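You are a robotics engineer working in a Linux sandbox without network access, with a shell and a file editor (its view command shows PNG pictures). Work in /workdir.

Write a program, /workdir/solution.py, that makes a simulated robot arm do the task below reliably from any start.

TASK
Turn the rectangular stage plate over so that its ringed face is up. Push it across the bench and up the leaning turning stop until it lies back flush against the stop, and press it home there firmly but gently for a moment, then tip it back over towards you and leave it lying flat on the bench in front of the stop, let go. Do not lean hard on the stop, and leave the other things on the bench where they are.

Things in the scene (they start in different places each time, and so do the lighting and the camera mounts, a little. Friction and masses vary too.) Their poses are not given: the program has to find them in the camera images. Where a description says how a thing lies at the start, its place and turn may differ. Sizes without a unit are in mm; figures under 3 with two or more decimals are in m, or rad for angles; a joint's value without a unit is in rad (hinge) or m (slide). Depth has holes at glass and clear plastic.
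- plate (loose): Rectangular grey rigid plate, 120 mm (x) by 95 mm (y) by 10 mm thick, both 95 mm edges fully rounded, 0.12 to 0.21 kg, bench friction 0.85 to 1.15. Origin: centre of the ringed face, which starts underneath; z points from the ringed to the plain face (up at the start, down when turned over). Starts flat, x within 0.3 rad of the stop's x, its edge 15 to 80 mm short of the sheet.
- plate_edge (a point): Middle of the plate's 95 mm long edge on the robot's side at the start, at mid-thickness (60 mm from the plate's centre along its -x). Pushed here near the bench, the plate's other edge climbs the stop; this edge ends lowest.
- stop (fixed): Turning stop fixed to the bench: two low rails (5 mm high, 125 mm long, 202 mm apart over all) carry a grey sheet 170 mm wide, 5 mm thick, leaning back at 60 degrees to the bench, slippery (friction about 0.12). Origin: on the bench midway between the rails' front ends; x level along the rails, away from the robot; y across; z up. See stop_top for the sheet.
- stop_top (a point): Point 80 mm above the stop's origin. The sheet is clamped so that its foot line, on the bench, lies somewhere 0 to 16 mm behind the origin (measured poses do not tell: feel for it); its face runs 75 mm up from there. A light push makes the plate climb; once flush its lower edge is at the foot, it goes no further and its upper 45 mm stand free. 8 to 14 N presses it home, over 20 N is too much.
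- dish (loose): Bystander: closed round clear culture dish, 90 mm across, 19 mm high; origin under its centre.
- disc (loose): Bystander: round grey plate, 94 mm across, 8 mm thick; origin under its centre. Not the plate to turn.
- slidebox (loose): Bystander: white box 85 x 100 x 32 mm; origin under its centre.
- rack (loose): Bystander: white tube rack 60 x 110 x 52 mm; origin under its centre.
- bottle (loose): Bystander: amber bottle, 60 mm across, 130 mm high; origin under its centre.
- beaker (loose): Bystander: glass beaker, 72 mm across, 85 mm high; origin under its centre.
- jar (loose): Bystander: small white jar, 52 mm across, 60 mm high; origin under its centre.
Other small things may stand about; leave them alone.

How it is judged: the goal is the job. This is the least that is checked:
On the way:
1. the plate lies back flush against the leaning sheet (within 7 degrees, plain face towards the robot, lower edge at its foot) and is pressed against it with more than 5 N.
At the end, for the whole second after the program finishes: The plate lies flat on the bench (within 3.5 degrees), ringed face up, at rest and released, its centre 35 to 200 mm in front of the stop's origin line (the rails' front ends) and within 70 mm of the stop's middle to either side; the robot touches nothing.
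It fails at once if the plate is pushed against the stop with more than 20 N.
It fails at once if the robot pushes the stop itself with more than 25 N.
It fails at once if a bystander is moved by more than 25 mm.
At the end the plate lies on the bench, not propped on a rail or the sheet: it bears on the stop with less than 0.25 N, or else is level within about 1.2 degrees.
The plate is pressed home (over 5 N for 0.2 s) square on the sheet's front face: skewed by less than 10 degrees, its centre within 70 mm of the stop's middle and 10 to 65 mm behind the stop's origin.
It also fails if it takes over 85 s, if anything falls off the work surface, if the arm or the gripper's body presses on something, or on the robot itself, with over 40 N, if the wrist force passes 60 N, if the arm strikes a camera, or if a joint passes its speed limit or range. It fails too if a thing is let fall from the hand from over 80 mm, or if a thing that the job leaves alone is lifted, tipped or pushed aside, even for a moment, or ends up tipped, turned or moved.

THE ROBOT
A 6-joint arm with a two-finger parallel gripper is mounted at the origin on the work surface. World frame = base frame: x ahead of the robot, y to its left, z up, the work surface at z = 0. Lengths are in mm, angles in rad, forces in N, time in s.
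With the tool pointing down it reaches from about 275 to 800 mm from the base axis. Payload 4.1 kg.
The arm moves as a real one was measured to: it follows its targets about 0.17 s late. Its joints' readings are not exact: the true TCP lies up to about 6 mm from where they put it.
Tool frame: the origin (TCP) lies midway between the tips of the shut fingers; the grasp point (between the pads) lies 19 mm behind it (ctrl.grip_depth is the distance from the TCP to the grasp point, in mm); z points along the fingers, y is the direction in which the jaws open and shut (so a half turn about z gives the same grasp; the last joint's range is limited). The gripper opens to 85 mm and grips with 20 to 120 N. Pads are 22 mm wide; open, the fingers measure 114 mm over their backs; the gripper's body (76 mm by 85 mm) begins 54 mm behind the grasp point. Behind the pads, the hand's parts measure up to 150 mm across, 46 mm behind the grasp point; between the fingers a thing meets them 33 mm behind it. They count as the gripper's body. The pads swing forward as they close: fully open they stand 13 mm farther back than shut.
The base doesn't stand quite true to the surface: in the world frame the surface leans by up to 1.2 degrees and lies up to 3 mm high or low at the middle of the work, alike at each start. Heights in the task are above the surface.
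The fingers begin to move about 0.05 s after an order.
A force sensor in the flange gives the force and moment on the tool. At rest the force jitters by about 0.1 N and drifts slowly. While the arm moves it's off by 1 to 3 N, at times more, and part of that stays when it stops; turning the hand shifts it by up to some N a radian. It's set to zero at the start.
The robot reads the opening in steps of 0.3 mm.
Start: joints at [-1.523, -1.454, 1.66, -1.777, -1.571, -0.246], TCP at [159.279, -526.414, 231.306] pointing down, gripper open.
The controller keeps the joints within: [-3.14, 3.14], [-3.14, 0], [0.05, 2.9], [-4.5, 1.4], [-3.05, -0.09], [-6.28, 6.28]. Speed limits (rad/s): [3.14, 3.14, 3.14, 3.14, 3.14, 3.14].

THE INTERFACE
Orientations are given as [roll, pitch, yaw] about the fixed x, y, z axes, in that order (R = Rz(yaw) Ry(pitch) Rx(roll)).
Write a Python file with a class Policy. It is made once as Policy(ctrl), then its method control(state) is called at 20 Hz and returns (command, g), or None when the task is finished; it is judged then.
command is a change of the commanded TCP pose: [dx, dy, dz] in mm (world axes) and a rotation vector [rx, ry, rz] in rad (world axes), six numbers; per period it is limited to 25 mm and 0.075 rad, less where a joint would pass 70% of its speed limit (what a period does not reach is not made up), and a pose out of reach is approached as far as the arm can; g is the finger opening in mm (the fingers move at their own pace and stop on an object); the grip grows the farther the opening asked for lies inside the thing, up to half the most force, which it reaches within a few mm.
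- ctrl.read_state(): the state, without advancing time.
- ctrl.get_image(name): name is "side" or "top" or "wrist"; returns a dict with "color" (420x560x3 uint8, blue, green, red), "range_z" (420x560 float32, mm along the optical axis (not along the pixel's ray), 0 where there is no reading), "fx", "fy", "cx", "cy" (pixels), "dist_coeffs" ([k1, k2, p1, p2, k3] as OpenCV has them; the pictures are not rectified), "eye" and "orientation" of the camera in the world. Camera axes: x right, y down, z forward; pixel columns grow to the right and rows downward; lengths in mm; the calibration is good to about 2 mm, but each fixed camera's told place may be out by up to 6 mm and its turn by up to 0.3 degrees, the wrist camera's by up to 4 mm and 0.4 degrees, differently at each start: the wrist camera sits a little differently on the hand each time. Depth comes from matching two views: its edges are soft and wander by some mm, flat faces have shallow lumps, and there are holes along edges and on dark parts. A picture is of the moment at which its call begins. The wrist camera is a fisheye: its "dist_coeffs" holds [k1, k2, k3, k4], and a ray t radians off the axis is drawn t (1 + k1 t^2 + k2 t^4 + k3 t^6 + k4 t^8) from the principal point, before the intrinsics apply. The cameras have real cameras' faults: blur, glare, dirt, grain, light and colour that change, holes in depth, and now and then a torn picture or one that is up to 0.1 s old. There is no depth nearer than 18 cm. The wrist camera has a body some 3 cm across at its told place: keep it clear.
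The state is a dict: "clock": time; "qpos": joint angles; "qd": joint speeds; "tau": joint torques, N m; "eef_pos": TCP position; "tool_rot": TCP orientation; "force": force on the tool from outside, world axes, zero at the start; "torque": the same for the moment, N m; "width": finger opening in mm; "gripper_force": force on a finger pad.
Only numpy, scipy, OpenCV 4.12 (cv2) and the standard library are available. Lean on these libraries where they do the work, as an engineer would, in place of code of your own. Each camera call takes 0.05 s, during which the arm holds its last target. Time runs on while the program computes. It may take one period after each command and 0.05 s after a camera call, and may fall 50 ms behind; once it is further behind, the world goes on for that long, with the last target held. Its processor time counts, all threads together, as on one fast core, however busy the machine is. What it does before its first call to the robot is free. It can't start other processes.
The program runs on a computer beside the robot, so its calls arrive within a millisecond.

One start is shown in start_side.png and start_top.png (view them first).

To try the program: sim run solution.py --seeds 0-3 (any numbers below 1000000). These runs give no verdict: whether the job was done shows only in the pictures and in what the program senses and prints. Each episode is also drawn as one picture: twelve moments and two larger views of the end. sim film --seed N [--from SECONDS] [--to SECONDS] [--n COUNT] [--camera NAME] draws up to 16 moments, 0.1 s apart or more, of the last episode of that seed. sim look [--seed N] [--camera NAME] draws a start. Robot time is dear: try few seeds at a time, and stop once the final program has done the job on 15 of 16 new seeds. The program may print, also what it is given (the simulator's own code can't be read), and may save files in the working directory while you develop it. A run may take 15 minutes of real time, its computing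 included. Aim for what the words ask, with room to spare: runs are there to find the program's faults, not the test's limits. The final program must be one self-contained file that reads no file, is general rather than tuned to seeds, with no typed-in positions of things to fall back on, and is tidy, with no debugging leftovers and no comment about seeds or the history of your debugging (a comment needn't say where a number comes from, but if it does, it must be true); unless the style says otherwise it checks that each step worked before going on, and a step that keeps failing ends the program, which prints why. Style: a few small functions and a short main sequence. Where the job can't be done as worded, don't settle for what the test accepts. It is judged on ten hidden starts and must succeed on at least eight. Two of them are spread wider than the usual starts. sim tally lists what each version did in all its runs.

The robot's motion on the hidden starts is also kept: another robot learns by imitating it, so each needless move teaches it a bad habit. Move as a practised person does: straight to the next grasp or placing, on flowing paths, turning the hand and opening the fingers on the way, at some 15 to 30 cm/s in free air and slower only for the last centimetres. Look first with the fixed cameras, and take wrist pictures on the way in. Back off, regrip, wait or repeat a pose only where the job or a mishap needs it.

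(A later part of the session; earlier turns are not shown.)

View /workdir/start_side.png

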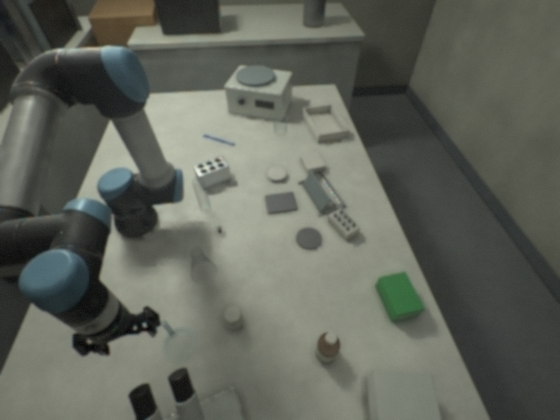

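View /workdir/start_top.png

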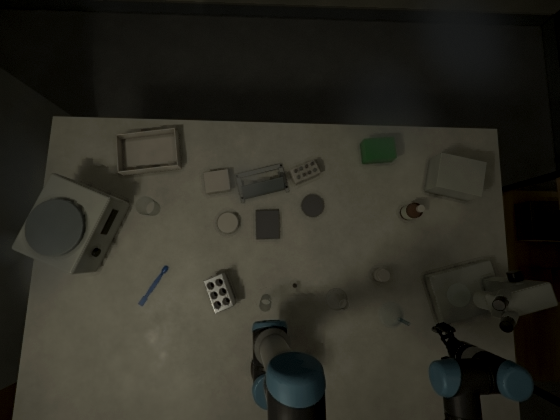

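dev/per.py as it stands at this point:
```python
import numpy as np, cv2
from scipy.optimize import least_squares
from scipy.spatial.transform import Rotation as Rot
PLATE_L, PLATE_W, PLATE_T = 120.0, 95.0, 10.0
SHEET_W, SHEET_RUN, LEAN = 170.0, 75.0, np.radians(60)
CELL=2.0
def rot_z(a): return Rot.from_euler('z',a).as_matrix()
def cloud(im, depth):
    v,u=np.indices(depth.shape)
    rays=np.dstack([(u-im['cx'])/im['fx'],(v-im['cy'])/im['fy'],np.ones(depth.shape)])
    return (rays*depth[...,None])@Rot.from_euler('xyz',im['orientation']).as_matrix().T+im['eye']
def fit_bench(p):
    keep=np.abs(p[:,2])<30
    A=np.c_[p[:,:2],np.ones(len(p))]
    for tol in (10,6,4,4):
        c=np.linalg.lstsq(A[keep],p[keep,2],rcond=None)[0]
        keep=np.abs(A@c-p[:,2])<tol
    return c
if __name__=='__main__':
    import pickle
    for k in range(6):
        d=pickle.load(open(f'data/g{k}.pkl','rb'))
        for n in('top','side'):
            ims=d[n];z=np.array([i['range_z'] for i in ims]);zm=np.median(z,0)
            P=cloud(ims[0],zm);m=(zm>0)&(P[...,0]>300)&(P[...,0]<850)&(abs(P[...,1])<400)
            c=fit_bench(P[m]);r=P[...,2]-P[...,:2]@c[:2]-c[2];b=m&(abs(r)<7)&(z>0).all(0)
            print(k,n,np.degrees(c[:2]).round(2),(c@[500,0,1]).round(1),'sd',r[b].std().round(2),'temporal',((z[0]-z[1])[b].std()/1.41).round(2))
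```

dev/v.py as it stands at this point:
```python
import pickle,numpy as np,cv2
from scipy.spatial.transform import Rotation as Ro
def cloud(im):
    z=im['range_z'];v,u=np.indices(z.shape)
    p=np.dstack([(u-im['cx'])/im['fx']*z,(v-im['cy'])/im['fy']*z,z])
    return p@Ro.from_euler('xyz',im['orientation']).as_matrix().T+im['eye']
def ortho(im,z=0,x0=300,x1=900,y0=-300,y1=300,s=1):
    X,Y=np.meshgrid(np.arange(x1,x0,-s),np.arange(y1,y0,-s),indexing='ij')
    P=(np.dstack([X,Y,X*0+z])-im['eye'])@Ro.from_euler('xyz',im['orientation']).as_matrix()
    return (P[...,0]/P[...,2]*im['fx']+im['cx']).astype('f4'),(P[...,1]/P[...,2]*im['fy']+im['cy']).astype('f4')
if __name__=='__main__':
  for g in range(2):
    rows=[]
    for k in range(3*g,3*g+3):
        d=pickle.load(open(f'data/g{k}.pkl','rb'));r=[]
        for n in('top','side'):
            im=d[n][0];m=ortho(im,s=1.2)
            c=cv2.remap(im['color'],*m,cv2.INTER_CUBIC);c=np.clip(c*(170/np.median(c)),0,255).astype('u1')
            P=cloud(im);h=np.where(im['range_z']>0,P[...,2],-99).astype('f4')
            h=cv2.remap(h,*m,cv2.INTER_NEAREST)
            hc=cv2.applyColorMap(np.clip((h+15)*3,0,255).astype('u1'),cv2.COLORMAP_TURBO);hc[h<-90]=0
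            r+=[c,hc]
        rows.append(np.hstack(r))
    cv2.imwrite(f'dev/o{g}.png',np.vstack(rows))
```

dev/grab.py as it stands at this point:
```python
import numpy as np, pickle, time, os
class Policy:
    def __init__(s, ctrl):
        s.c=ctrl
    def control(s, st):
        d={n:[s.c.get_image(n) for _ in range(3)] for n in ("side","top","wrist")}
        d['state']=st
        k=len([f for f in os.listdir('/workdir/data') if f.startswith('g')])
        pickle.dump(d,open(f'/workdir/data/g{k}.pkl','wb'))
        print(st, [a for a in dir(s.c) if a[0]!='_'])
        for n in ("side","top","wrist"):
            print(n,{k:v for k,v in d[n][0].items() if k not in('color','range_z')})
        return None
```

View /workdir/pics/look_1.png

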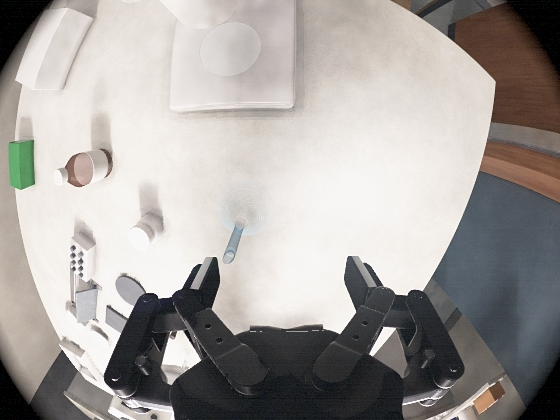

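```bash
cd /workdir; cat > dev/per.py <<'E'
import cv2
import numpy as np
from scipy.optimize import least_squares
from scipy.spatial.transform import Rotation as Rot
from scipy.special import expit

PLATE_L, PLATE_W, PLATE_T = 120.0, 95.0, 10.0
SHEET_W, SHEET_RUN, LEAN = 170.0, 75.0, np.radians(60)
SHEET_H = SHEET_RUN * np.sin(LEAN)
CELL = 3.0
class Failure(Exception): pass

def local(points, pose):
    """Along and across coordinates of world points in a planar pose (x, y, yaw)."""
    d = np.asarray(points)[..., :2] - pose[:2]
    c, s = np.cos(pose[2]), np.sin(pose[2])
    return d[..., 0] * c + d[..., 1] * s, d[..., 1] * c - d[..., 0] * s

def cloud(image):
    """World points of all pixels that have a depth."""
    rows, cols = np.nonzero(image["range_z"] > 0)
    rays = np.c_[(cols - image["cx"]) / image["fx"], (rows - image["cy"]) / image["fy"]]
    if len(image["dist_coeffs"]) == 4:
        rays = cv2.fisheye.undistortPoints(rays[None], np.eye(3), image["dist_coeffs"])[0]
    points = np.c_[rays, np.ones(len(rays))] * image["range_z"][rows, cols, None]
    return points @ Rot.from_euler("xyz", image["orientation"]).as_matrix().T + image["eye"]

def level(points):
    """Fit the bench, z = (x, y, 1) . plane; return the plane and the points with heights above it."""
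    design = np.c_[points[:, :2], np.ones(len(points))]
    plane = np.array([0, 0, np.median(points[:, 2])])
    for tolerance in (12, 6, 4, 4, 4):
        near = np.abs(design[::5] @ plane - points[::5, 2]) < tolerance
        plane = np.linalg.lstsq(design[::5][near], points[::5, 2][near], rcond=None)[0]
    return plane, np.c_[points[:, :2], points[:, 2] - design @ plane]

def height_map(points, centre, half):
    n=int(2*half/CELL)
    edges = [c + CELL*(np.arange(n+1)-n/2) for c in centre]
    ij=np.floor((points[:,:2]-centre)/CELL+n/2).astype(int)
    ok=((ij>=0)&(ij<n)).all(1); idx=ij[ok,0]*n+ij[ok,1]
    total, count = (cv2.GaussianBlur(np.bincount(idx,w,n*n).reshape(n,n).astype('f4'),(0,0),1) for w in (np.clip(points[ok,2],-10,90),None))
    return total/(count+1e-3)

def search(points, centre, half, yaws, shape, size):
    """Pose (x, y, yaw) at which the height function `shape` best matches the points."""
    heights = height_map(points, centre, half)
    axis = CELL * np.arange(-int(size/CELL), int(size/CELL) + 1)
    grid = np.dstack(np.meshgrid(axis, axis, indexing="ij"))
    best = (np.inf, None)
    for yaw in yaws:
        model, mask = shape(*local(grid, [0, 0, yaw]))
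        cost = cv2.matchTemplate(heights, model.astype('f4'), cv2.TM_SQDIFF, mask=mask.astype('f4'))/mask.sum()
        at = np.array(np.unravel_index(cost.argmin(), cost.shape))
        if cost.min() < best[0]:
            best = cost.min(), np.r_[centre + CELL * (at - (np.array(cost.shape) - 1) / 2), yaw]
    return best[1], np.sqrt(max(best[0],0))

def sheet_shape(u, v):
    top = SHEET_RUN * np.cos(LEAN)
    h = np.clip(u * np.tan(LEAN), 0, SHEET_H) * expit((top + 4 - u) / 2) * expit((SHEET_W / 2 - np.abs(v)) / 2)
    return h, (np.abs(v) < 100) & (u > -15) & (u < 70)

def plate_shape(u, v):
    h = PLATE_T * expit((PLATE_L / 2 - 1 - np.abs(u)) / 1.5) * expit((PLATE_W / 2 - np.abs(v)) / 1.5)
    return h, (np.abs(u) < PLATE_L / 2 + 12) & (np.abs(v) < PLATE_W / 2 + 12)

def fit_sheet(points, pose):
    u, v = local(points, pose)
    points = points[(np.abs(u - 20) < 45) & (np.abs(v) < 105)]
    for _ in range(2):
        u, v = local(points, pose)
        z = points[:, 2]
        off = u - z / np.tan(LEAN)
        face = (np.abs(off) < 12) & (z > 14) & (z < 50)
        inner = face & (np.abs(v) < 70)
        if inner.sum()<100: raise Failure('sheet')
        fit = least_squares(lambda p: off[inner] - p[0] - p[1] * v[inner], [0, 0], loss="soft_l1").x
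        middle = np.percentile(v[face & (z > 25)], [2, 98]).mean()
        pose = moved(pose, fit[0], middle, -fit[1])
    return pose

def moved(pose, du, dv, turn=0.0):
    c, s = np.cos(pose[2]), np.sin(pose[2])
    return pose + [c * du - s * dv, s * du + c * dv, turn]

def fit_plate(points, pose):
    u, v = local(points, pose)
    points = points[(np.abs(u) < 80) & (np.abs(v) < 68) & (points[:, 2] < 17)]
    points = points[::1+len(points)//5000]
    fit=least_squares(lambda p: p[3]*plate_shape(*local(points, p))[0] +p[4]- points[:, 2], np.r_[pose,1,0], loss="soft_l1", f_scale=3, x_scale=[1,1,.02,.1,1])
    return fit.x

def survey(images):
    pts = np.vstack([cloud(i) for i in images])
    pts = pts[(pts[:,0]>200)&(pts[:,0]<950)&(abs(pts[:,1])<450)]
    plane, pts = level(pts)
    s0, e = search(pts, np.array([600,0.]), 400, np.arange(-.8,.81,.08), sheet_shape, 125)
    s = fit_sheet(pts, s0)
    p0, e2 = search(pts, moved(s,-110,0)[:2], 190, s[2]+np.arange(-.48,.5,.06), plate_shape, 96)
    p = fit_plate(pts, p0)
    return plane, s, p, (s0,e,p0,e2)
if __name__=='__main__':
    import pickle,time
    np.set_printoptions(precision=2,suppress=True,linewidth=200)
    for k in range(6):
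        d=pickle.load(open(f'data/g{k}.pkl','rb'))
        for ims in (d['top'][:1],d['top'][1:],d['side']):
            t=time.process_time();pl,s,p,x=survey(ims)
            print(k,s,p,np.array(local(p,s)),round(p[2]-s[2],2),x[1].round(1),x[3].round(1),round(time.process_time()-t,2))
E
OMP_NUM_THREADS=1 OPENBLAS_NUM_THREADS=1 python3 dev/per.py
```

```text
0 [625.8  -32.85   0.06] [520.07 -39.3    0.17   0.93   0.04] [-105.93   -0.19] 0.11 9.0 1.7 0.11
0 [624.44 -32.96   0.04] [519.74 -40.54   0.19   0.95   0.2 ] [-104.94   -2.88] 0.15 9.6 1.6 0.12
0 [625.61 -28.82   0.04] [521.91 -34.17   0.15   0.92  -0.15] [-103.83   -1.54] 0.12 11.6 1.8 0.13
1 [631.58  17.89  -0.22] [529.48  31.25  -0.36   0.82   0.8 ] [-102.57   -8.94] -0.14 8.2 2.1 0.1
1 [632.15  18.91  -0.23] [529.71  31.73  -0.35   0.84   0.9 ] [-102.68  -10.73] -0.12 8.5 1.7 0.12
1 [635.89  25.41  -0.21] [533.1   37.27  -0.34   0.74   1.67] [-103.01   -9.7 ] -0.13 8.2 2.2 0.13
2 [660.13  51.47   0.25] [552.69  35.23   0.27   0.93  -0.22] [-108.17   10.34] 0.03 10.1 1.9 0.1
2 [660.13  52.58   0.25] [553.5   35.11   0.3    0.92   0.07] [-107.67    9.18] 0.05 9.5 1.6 0.12
2 [667.35  44.9    0.24] [559.36  27.25   0.27   0.85   0.45] [-109.09    8.55] 0.03 14.7 2.0 0.14
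3 [579.18 -44.27  -0.3 ] [486.08 -10.54  -0.24   1.04  -0.1 ] [-98.89   4.98] 0.05 8.7 1.6 0.11
3 [578.32 -43.4   -0.3 ] [487.16 -10.77  -0.28   0.99   0.13] [-96.72   4.36] 0.02 8.8 1.4 0.12
3 [573.64 -40.75  -0.31] [480.86 -12.03  -0.27   1.04  -0.14] [-97.12  -0.68] 0.04 7.9 1.8 0.13
4 [682.61  19.04  -0.1 ] [580.19  31.17  -0.35   0.92  -0.02] [-103.11    2.27] -0.25 10.8 1.8 0.11
4 [682.97  20.68  -0.14] [580.56  32.06  -0.35   0.96  -0.26] [-103.02   -2.53] -0.22 10.6 1.6 0.12
4 [682.56  28.26  -0.12] [576.7   33.33  -0.37   0.86   0.65] [-105.74   -7.15] -0.26 10.3 2.2 0.12
5 [692.04 -70.29  -0.28] [586.04 -29.49  -0.06   0.97   0.16] [-113.1    10.44] 0.21 10.2 1.8 0.11
5 [691.24 -71.54  -0.27] [585.55 -30.45  -0.06   0.99   0.53] [-112.87   10.92] 0.21 10.7 1.8 0.12
5 [691.8  -65.66  -0.28] [582.68 -31.61  -0.03   0.99  -0.  ] [-114.28    2.26] 0.25 9.8 2.0 0.13
```

```bash
cd /workdir; cat > dev/t1.py <<'E'
import sys,os,pickle
exec(open('/workdir/dev/per.py').read().split("if __name__")[0])
np.set_printoptions(precision=2,suppress=True,linewidth=200)
DT=.05
def setback(w): return 13*(w/85)**3
def smooth(t):
    t=np.clip(t,0,1); return t*t*(3-2*t)
def bez(P,t):
    P=np.array(P,float)
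    while len(P)>1: P=P[:-1]*(1-t)+P[1:]*t
    return P[0]
class Policy:
    def __init__(s,c):
        s.c=c; s.g=None; s.log=[]; s.ims=[]; s.ph=''
    def control(s,st):
        s.st=st
        if s.g is None:
            s.p=st['eef_pos'].copy(); s.R=Rot.from_euler('xyz',st['tool_rot']); s.g=s.run()
        try:
            r=next(s.g)
            s.log.append((s.ph,st,s.q.copy(),s.now()));return r
        except StopIteration:
            k=len([f for f in os.listdir('/workdir/data') if f.startswith('t')])
            pickle.dump((s.log,s.ims,s.info),open(f'/workdir/data/t{k}.pkl','wb'));print('saved',k)
            return None
    def now(s): return s.F.inv().apply(s.st['eef_pos']-s.O - Rot.from_euler('xyz',s.st['tool_rot']).apply([0,0,setback(s.st['width'])]))
    def f(s): return s.F.inv().apply(s.st['force'])
    def go(s,q):
        s.q=q=np.array(q,float)
        R=s.F*Rot.from_euler('y',-q[4])*Rot.from_euler('z',q[3])*Rot.from_euler('x',np.pi)
        p=s.O+s.F.apply(q[:3])+R.apply([0,0,setback(q[5])])
        d=p-s.p; r=(R*s.R.inv()).as_rotvec()
        d*=min(1,24/max(1e-9,np.linalg.norm(d))); r*=min(1,.07/max(1e-9,np.linalg.norm(r)))
        s.p+=d; s.R=Rot.from_rotvec(r)*s.R
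        return np.r_[d,r],q[5]
    def move(s,P,T):
        P=[s.q]+P;n=int(T/DT)
        for i in range(1,n+1): yield s.go(bez(P,smooth(i/n)))
    def wait(s,T):
        for i in range(int(T/DT)): yield s.go(s.q)
    def snap(s,n='wrist'): s.ims.append((s.ph,s.c.read_state(),s.c.get_image(n)))
    def run(s):
        tops=[s.c.get_image('top') for _ in range(2)]
        pl,st,p,_=survey(tops); s.info=(pl,st,p,tops)
        s.O=np.r_[st[:2],pl@[st[0],st[1],1]]
        s.F=Rot.from_rotvec([pl[1],-pl[0],0])*Rot.from_euler('z',st[2])
        pp=np.r_[local(p,st),p[2]-st[2]]; print(pl*[57,57,1],st,pp)
        W=50
        s.q=np.r_[s.now(),s.st['tool_rot'][2]-st[2],0,85]
        b=moved(pp,-60-11-18,0)
        s.ph='in'
        P=[s.q,np.r_[b[0]+20,b[1]-100,230,b[2],0,W],np.r_[b[0]+20,b[1],230,b[2],0,W],np.r_[b[:2],200,b[2],0,W],np.r_[b[:2],25,b[2],0,W]]
        for i in range(1,71):
            if i in(30,35,40,45,50,55): s.snap()
            yield s.go(bez(P,smooth(i/70)))
        yield from s.wait(.5)
        s.snap()
        s.ph='touch'; f0=s.f()
        while s.f()[2]-f0[2]<4 and s.q[2]>-25: yield s.go(s.q-[0,0,.4,0,0,0])
        z=s.now()[2]; print('touch',z,s.q[2]); s.ph='touched'
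        yield from s.wait(.4)
        yield from s.move([np.r_[s.q[:2],z+2,s.q[3:]]],.3)
        s.O=s.O+[0,0,z]; s.q[2]-=z
        yield from s.wait(.3)
        s.ph='push'; f0=s.f()
        yield from s.move([np.r_[moved(pp,-71+3,0)[:2],2,pp[2],0,W]],.8)
        u0=pp[0];ue=-60-11-5-60
        def at(u):
            k=smooth((u-u0)/60) ; c=np.array([u,pp[1]*(1-smooth((u-u0)/100)),pp[2]*(1-k)])
            return np.r_[moved(c,-68,0)[:2],2,c[2],0,W]
        u1=-19-16+68
        for i in range(1,71):
            yield s.go(at(u0+(u1-u0)*smooth(i/70)))
            if s.f()[0]-f0[0]<-8: print('early');break
        s.ph='feel'
        while s.f()[0]-f0[0]>-7 and s.q[0]<5: yield s.go(s.q+[.25,0,0,0,0,0])
        s.ph='press'
        yield from s.wait(.6)
        u=s.now()[0]; print('foot',u,s.q[0],s.f()-f0)
        s.snap()
        s.O=s.O+s.F.apply([u+18.9,0,0]); s.q[0]-=u+18.9
        def fork(phi,al,d=16,sl=2.5):
            T=np.array([-2.9-5*(phi-LEAN)+110*np.cos(phi),5+110*np.sin(phi)])
            de=phi-np.pi/2-al
            r=lambda x:5/np.cos(max(x,0))+d*np.tan(max(x,0))+sl
            lo,hi=-r(-de),r(de)
            t=T-d*np.array([-np.sin(al),np.cos(al)])+(lo+hi)/2*np.array([np.cos(al),np.sin(al)])
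            return np.array([t[0],0,t[1],-np.pi/2,al,hi-lo])
        s.ph='over'
        e=fork(LEAN,0,sl=10)
        yield from s.move([s.q+[-30,0,10,0,0,0],np.r_[-50,0,150,-.6,0,e[5]],np.r_[e[0],0,190,e[3:]],e+[0,0,50,0,0,0],e],2.6)
        yield from s.wait(.4); s.snap()
        s.ph='tip'
        for i in range(1,71):
            k=smooth(i/70);phi=LEAN+np.radians(108)*k
            yield s.go(fork(phi,np.radians(35)*smooth(k*1.2),sl=2.5+7.5*(1-smooth(i/15))))
        print(s.q)
        s.ph='out'
        yield from s.move([s.q+[-30,0,0,0,0,0]],1.2)
        yield from s.move([s.q+[-20,0,100,0,0,0]],1.)
        yield from s.wait(.4); s.snap()
E
sim run dev/t1.py --seeds 0 --film
```

```text
seed 0: stopped at 8.58 s: the force at the wrist passed 60 N (8.58 s, 0.15 s of it while the program computed)
  peaks (forces smoothed over 0.04 s; joint_speed as a share of its limit): {'wrist_N': 60.63, 'joint_speed': 0.29}
  printed:
    [0.32 0.2  1.44] [579.19 -45.19  -0.29] [-99.53   5.68   0.03]
    touch -4.0284757644952425 -5.39999999999998
seed 0 drawn, picture: /workdir/pics/film_7_0.png
1 run
```

View /workdir/pics/film_7_0.png

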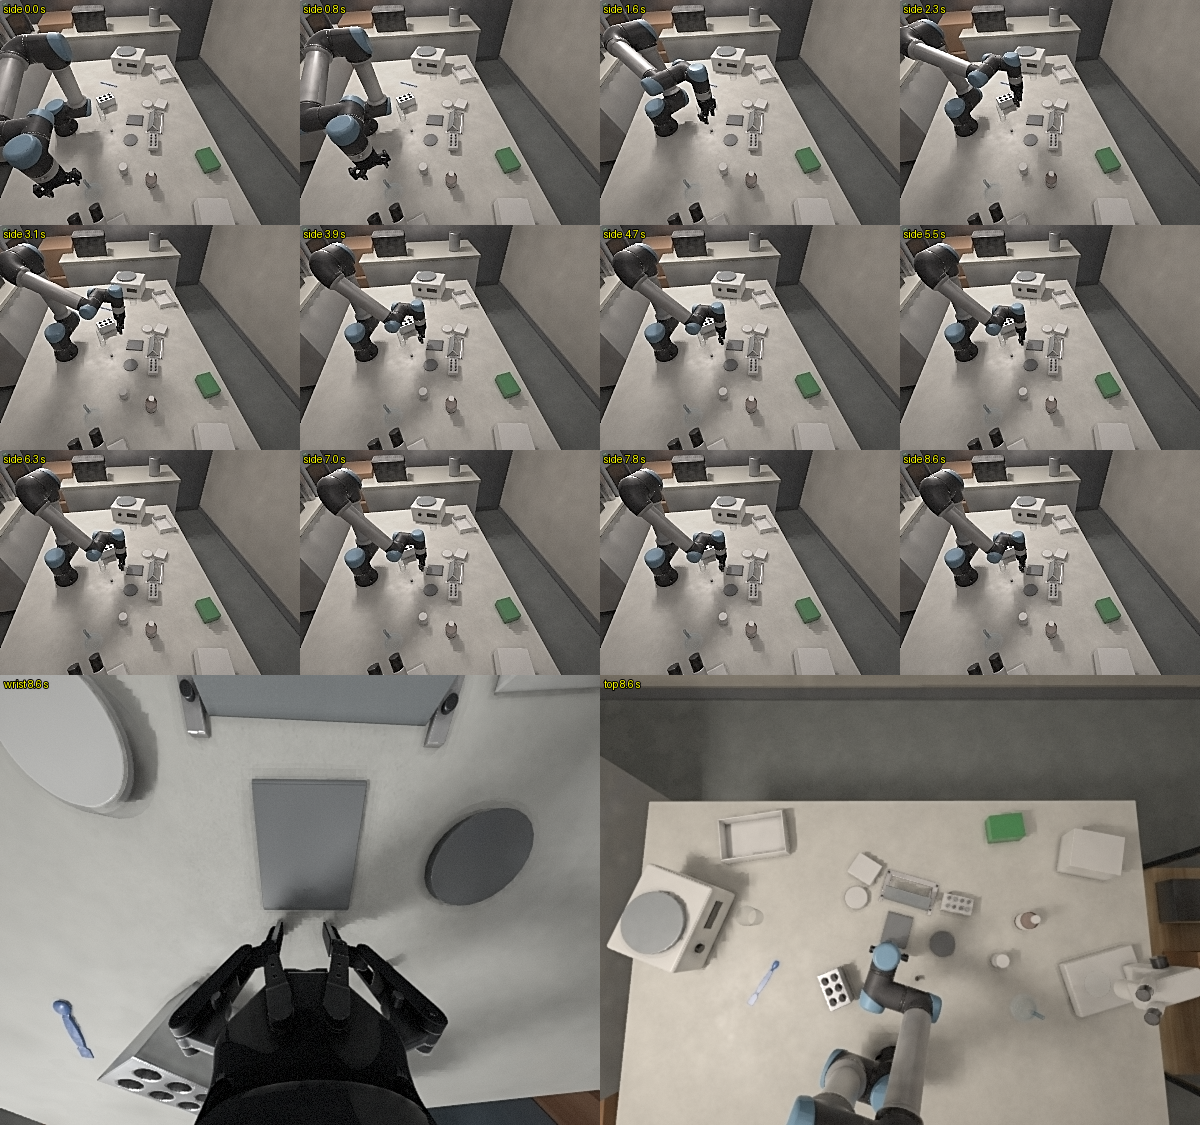

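```bash
cd /workdir; python3 - <<'E'
s=open('dev/t1.py').read()
s=s.replace("""            s.log.append((s.ph,st,s.q.copy(),s.now()));return r""","""            s.log.append((s.ph,st,s.q.copy(),s.now()))
            if s.ph in('touched','press','feel','tip','out') and (len(s.log)%1==0): print(s.ph,round(st['clock'],2),s.q[[0,2]],s.now()[[0,2]],s.f(),st['width'].__round__(1)) if s.ph in('touched','press') else 0
            return r""")
s=s.replace("s.f()[2]-f0[2]<4 and s.q[2]>-25: yield s.go(s.q-[0,0,.4,0,0,0])","s.f()[2]-f0[2]<3 and s.q[2]>-25: yield s.go(s.q-[0,0,.25,0,0,0])")
s=s.replace("""        yield from s.wait(.4)
        yield from s.move([np.r_[s.q[:2],z+2,s.q[3:]]],.3)
""","""        yield s.go(np.r_[s.q[:2],z+2,s.q[3:]])
        yield from s.wait(.4)
""").replace("np.r_[b[:2],25,","np.r_[b[:2],14,")
s=s.replace("s.f()[0]-f0[0]>-7 and s.q[0]<5: yield s.go(s.q+[.25,","s.f()[0]-f0[0]>-6 and s.q[0]<5: yield s.go(s.q+[.15,")
s=s.replace("""        yield from s.wait(.6)
""","""        s.q[0]=s.now()[0]
        yield from s.wait(.6)
        for i in range(30): yield s.go(s.q+[np.clip(.004*(10+s.f()[0]-f0[0]),-.2,.05),0,0,0,0,0])
""")
open('dev/t1.py','w').write(s)
E
sim run dev/t1.py --seeds 0 --film
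```

```text
seed 0: stopped at 19.07 s: the arm or the gripper's body pressed on something with over 40 N (gripper body/arm wrist3 on graduated_cylinder_near3_c6) (19.07 s, 0.12 s of it while the program computed)
  peaks (forces smoothed over 0.04 s; joint_speed as a share of its limit): {'wrist_N': 16.8, 'joint_speed': 0.44}
  printed:
    [0.32 0.2  1.44] [579.19 -45.19  -0.29] [-99.53   5.68   0.03]
    touch -3.92746085987079 -4.75
    touched 8.32 [-188.48   -1.93] [-188.45   -3.93] [-10.79  -4.75  10.55] 49.9
    touched 8.38 [-188.48   -1.93] [-188.41   -4.  ] [-15.67  -4.45  20.03] 49.9
    touched 8.43 [-188.48   -1.93] [-188.49   -3.78] [-7.2  -4.48  0.81] 49.9
    touched 8.47 [-188.48   -1.93] [-188.49   -3.25] [-6.43 -4.59  0.53] 49.9
    touched 8.53 [-188.48   -1.93] [-188.46   -2.73] [-6.71 -4.37  0.09] 49.9
    touched 8.57 [-188.48   -1.93] [-188.45   -2.39] [-6.53 -4.38 -0.07] 49.9
    touched 8.62 [-188.48   -1.93] [-188.46   -2.19] [-6.46 -4.66 -0.27] 49.9
    touched 8.68 [-188.48   -1.93] [-188.47   -2.08] [-6.73 -4.53 -0.27] 49.9
    touched 8.72 [-188.48   -1.93] [-188.46   -2.01] [-6.51 -4.31 -0.12] 49.9
    touched 8.78 [-188.48    2.  ] [-188.46    1.95] [-6.16 -4.29 -0.31] 49.9
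    touched 8.82 [-188.48    2.  ] [-188.46    1.97] [-6.69 -4.37 -0.2 ] 49.9
    touched 8.88 [-188.48    2.  ] [-188.46    1.98] [-6.56 -4.55 -0.44] 49.9
    touched 8.93 [-188.48    2.  ] [-188.46    1.99] [-6.65 -4.39  0.07] 49.9
    touched 8.97 [-188.48    2.  ] [-188.47    1.99] [-6.43 -4.65 -0.21] 49.9
    early
    press 11.22 [-129.49    2.  ] [-129.49    1.92] [-15.54  -3.6    4.11] 49.9
    press 11.28 [-129.49    2.  ] [-127.19    1.8 ] [-13.32  -4.55   1.8 ] 49.9
    press 11.32 [-129.49    2.  ] [-126.04    1.92] [-8.81 -4.25 -0.7 ] 49.9
    press 11.38 [-129.49    2.  ] [-126.86    1.92] [-7.14 -4.73 -0.41] 49.9
    press 11.43 [-129.49    2.  ] [-127.83    1.94] [-6.75 -4.42 -0.8 ] 49.9
    press 11.47 [-129.49    2.  ] [-128.52    1.97] [-6.85 -4.12 -1.19] 49.9
    press 11.53 [-129.49    2.  ] [-128.94    1.98] [-6.92 -4.13 -0.5 ] 49.9
    press 11.57 [-129.49    2.  ] [-129.19    1.99] [-6.73 -3.95 -0.32] 49.9
    press 11.62 [-129.49    2.  ] [-129.32    2.  ] [-6.95 -3.94  0.01] 49.9
    press 11.68 [-129.49    2.  ] [-129.4     1.99] [-6.77 -4.4  -0.29] 49.9
    press 11.72 [-129.49    2.  ] [-129.44    1.99] [-6.67 -3.93 -0.15] 49.9
    press 11.78 [-129.45    2.  ] [-129.47    1.99] [-6.4  -3.8  -0.16] 49.9
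    press 11.82 [-129.41    2.  ] [-129.49    1.99] [-6.33 -3.79  0.01] 49.9
    press 11.88 [-129.37    2.  ] [-129.49    1.99] [-6.57 -4.07 -0.34] 49.9
    press 11.93 [-129.33    2.  ] [-129.47    1.98] [-6.84 -4.06 -0.13] 49.9
    press 11.97 [-129.29    2.  ] [-129.45    1.99] [-6.51 -4.21 -0.36] 49.9
    press 12.03 [-129.25    2.  ] [-129.44    1.98] [-6.95 -4.17 -0.35] 49.9
    press 12.07 [-129.21    2.  ] [-129.42    1.97] [-7.15 -3.74 -0.08] 49.9
    press 12.12 [-129.18    2.  ] [-129.4     1.96] [-7.1  -4.06  0.16] 49.9
    press 12.18 [-129.14    2.  ] [-129.38    1.95] [-7.43 -4.17  0.12] 49.9
    press 12.22 [-129.11    2.  ] [-129.36    1.95] [-8.12 -3.66  0.3 ] 49.9
    press 12.28 [-129.07    2.  ] [-129.34    1.95] [-7.99 -4.11  0.34] 49.9
    press 12.32 [-129.04    2.  ] [-129.33    1.93] [-8.51 -3.76  0.59] 49.9
    press 12.38 [-129.01    2.  ] [-129.31    1.92] [-8.79 -3.71  0.56] 49.9
    press 12.43 [-128.98    2.  ] [-129.29    1.92] [-8.86 -3.63  0.63] 49.9
    press 12.47 [-128.95    2.  ] [-129.28    1.91] [-9.33 -3.82  1.52] 49.9
    press 12.53 [-128.92    2.  ] [-129.27    1.91] [-9.44 -3.88  1.28] 49.9
    press 12.57 [-128.89    2.  ] [-129.25    1.9 ] [-9.57 -3.86  1.87] 49.9
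    press 12.62 [-128.86    2.  ] [-129.24    1.89] [-9.83 -3.86  1.87] 49.9
    press 12.68 [-128.84    2.  ] [-129.23    1.89] [-10.18  -3.87   1.97] 49.9
    press 12.72 [-128.81    2.  ] [-129.22    1.88] [-10.55  -3.64   2.3 ] 49.9
    press 12.78 [-128.79    2.  ] [-129.2     1.88] [-10.85  -3.84   2.37] 49.9
    press 12.82 [-128.77    2.  ] [-129.2     1.87] [-10.78  -3.68   2.61] 49.9
    press 12.88 [-128.75    2.  ] [-129.18    1.87] [-11.24  -3.65   2.9 ] 49.9
    press 12.93 [-128.72    2.  ] [-129.17    1.87] [-11.31  -3.86   2.95] 49.9
    press 12.97 [-128.7    2. ] [-129.16    1.86] [-11.44  -3.81   3.09] 49.9
    press 13.03 [-128.68    2.  ] [-129.16    1.86] [-11.57  -4.16   3.28] 49.9
    press 13.07 [-128.66    2.  ] [-129.15    1.85] [-11.68  -3.91   3.24] 49.9
    press 13.12 [-128.64    2.  ] [-129.14    1.85] [-11.97  -4.     3.75] 49.9
    press 13.18 [-128.63    2.  ] [-129.13    1.85] [-12.23  -3.94   3.75] 49.9
    press 13.22 [-128.61    2.  ] [-129.13    1.84] [-12.48  -4.31   4.1 ] 49.9
    foot -129.117300175467 -128.61077362242463 [-5.93  0.34  3.99]
seed 0 drawn, picture: /workdir/pics/film_8_0.png
1 run
```

View /workdir/pics/film_8_0.png

```bash
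cd /workdir; cat > dev/v2.py <<'E'
import pickle,numpy as np,cv2
from v import *
rows=[]
for k in range(6):
    d=pickle.load(open(f'data/g{k}.pkl','rb'))
    def nrm(c): return np.clip(c*(150/np.median(c)),0,255).astype('u1')
    a=nrm(np.mean([i['color'] for i in d['top']],0)[250:350,190:370]); b=nrm(np.mean([i['color'] for i in d['side']],0)[150:300,160:260])
    P=cloud(d['top'][0]);h=np.where(d['top'][0]['range_z']>0,P[...,2],-99)[250:350,190:370]
    hc=cv2.applyColorMap(np.clip(h+15,0,255).astype('u1'),cv2.COLORMAP_TURBO);hc[h<-90]=255
    P=cloud(d['side'][0]);h=np.where(d['side'][0]['range_z']>0,P[...,2],-99)[150:300,160:260]
    hs=cv2.applyColorMap(np.clip(h+15,0,255).astype('u1'),cv2.COLORMAP_TURBO);hs[h<-90]=255
    rows.append(np.hstack([cv2.resize(a,(540,300),interpolation=cv2.INTER_CUBIC),cv2.resize(hc,(540,300),interpolation=0),cv2.resize(b,(200,300),interpolation=cv2.INTER_CUBIC),cv2.resize(hs,(200,300),interpolation=0)]))
cv2.imwrite('dev/o0.png',np.vstack(rows))
E
python3 dev/v2.py
```

View /workdir/dev/o0.png

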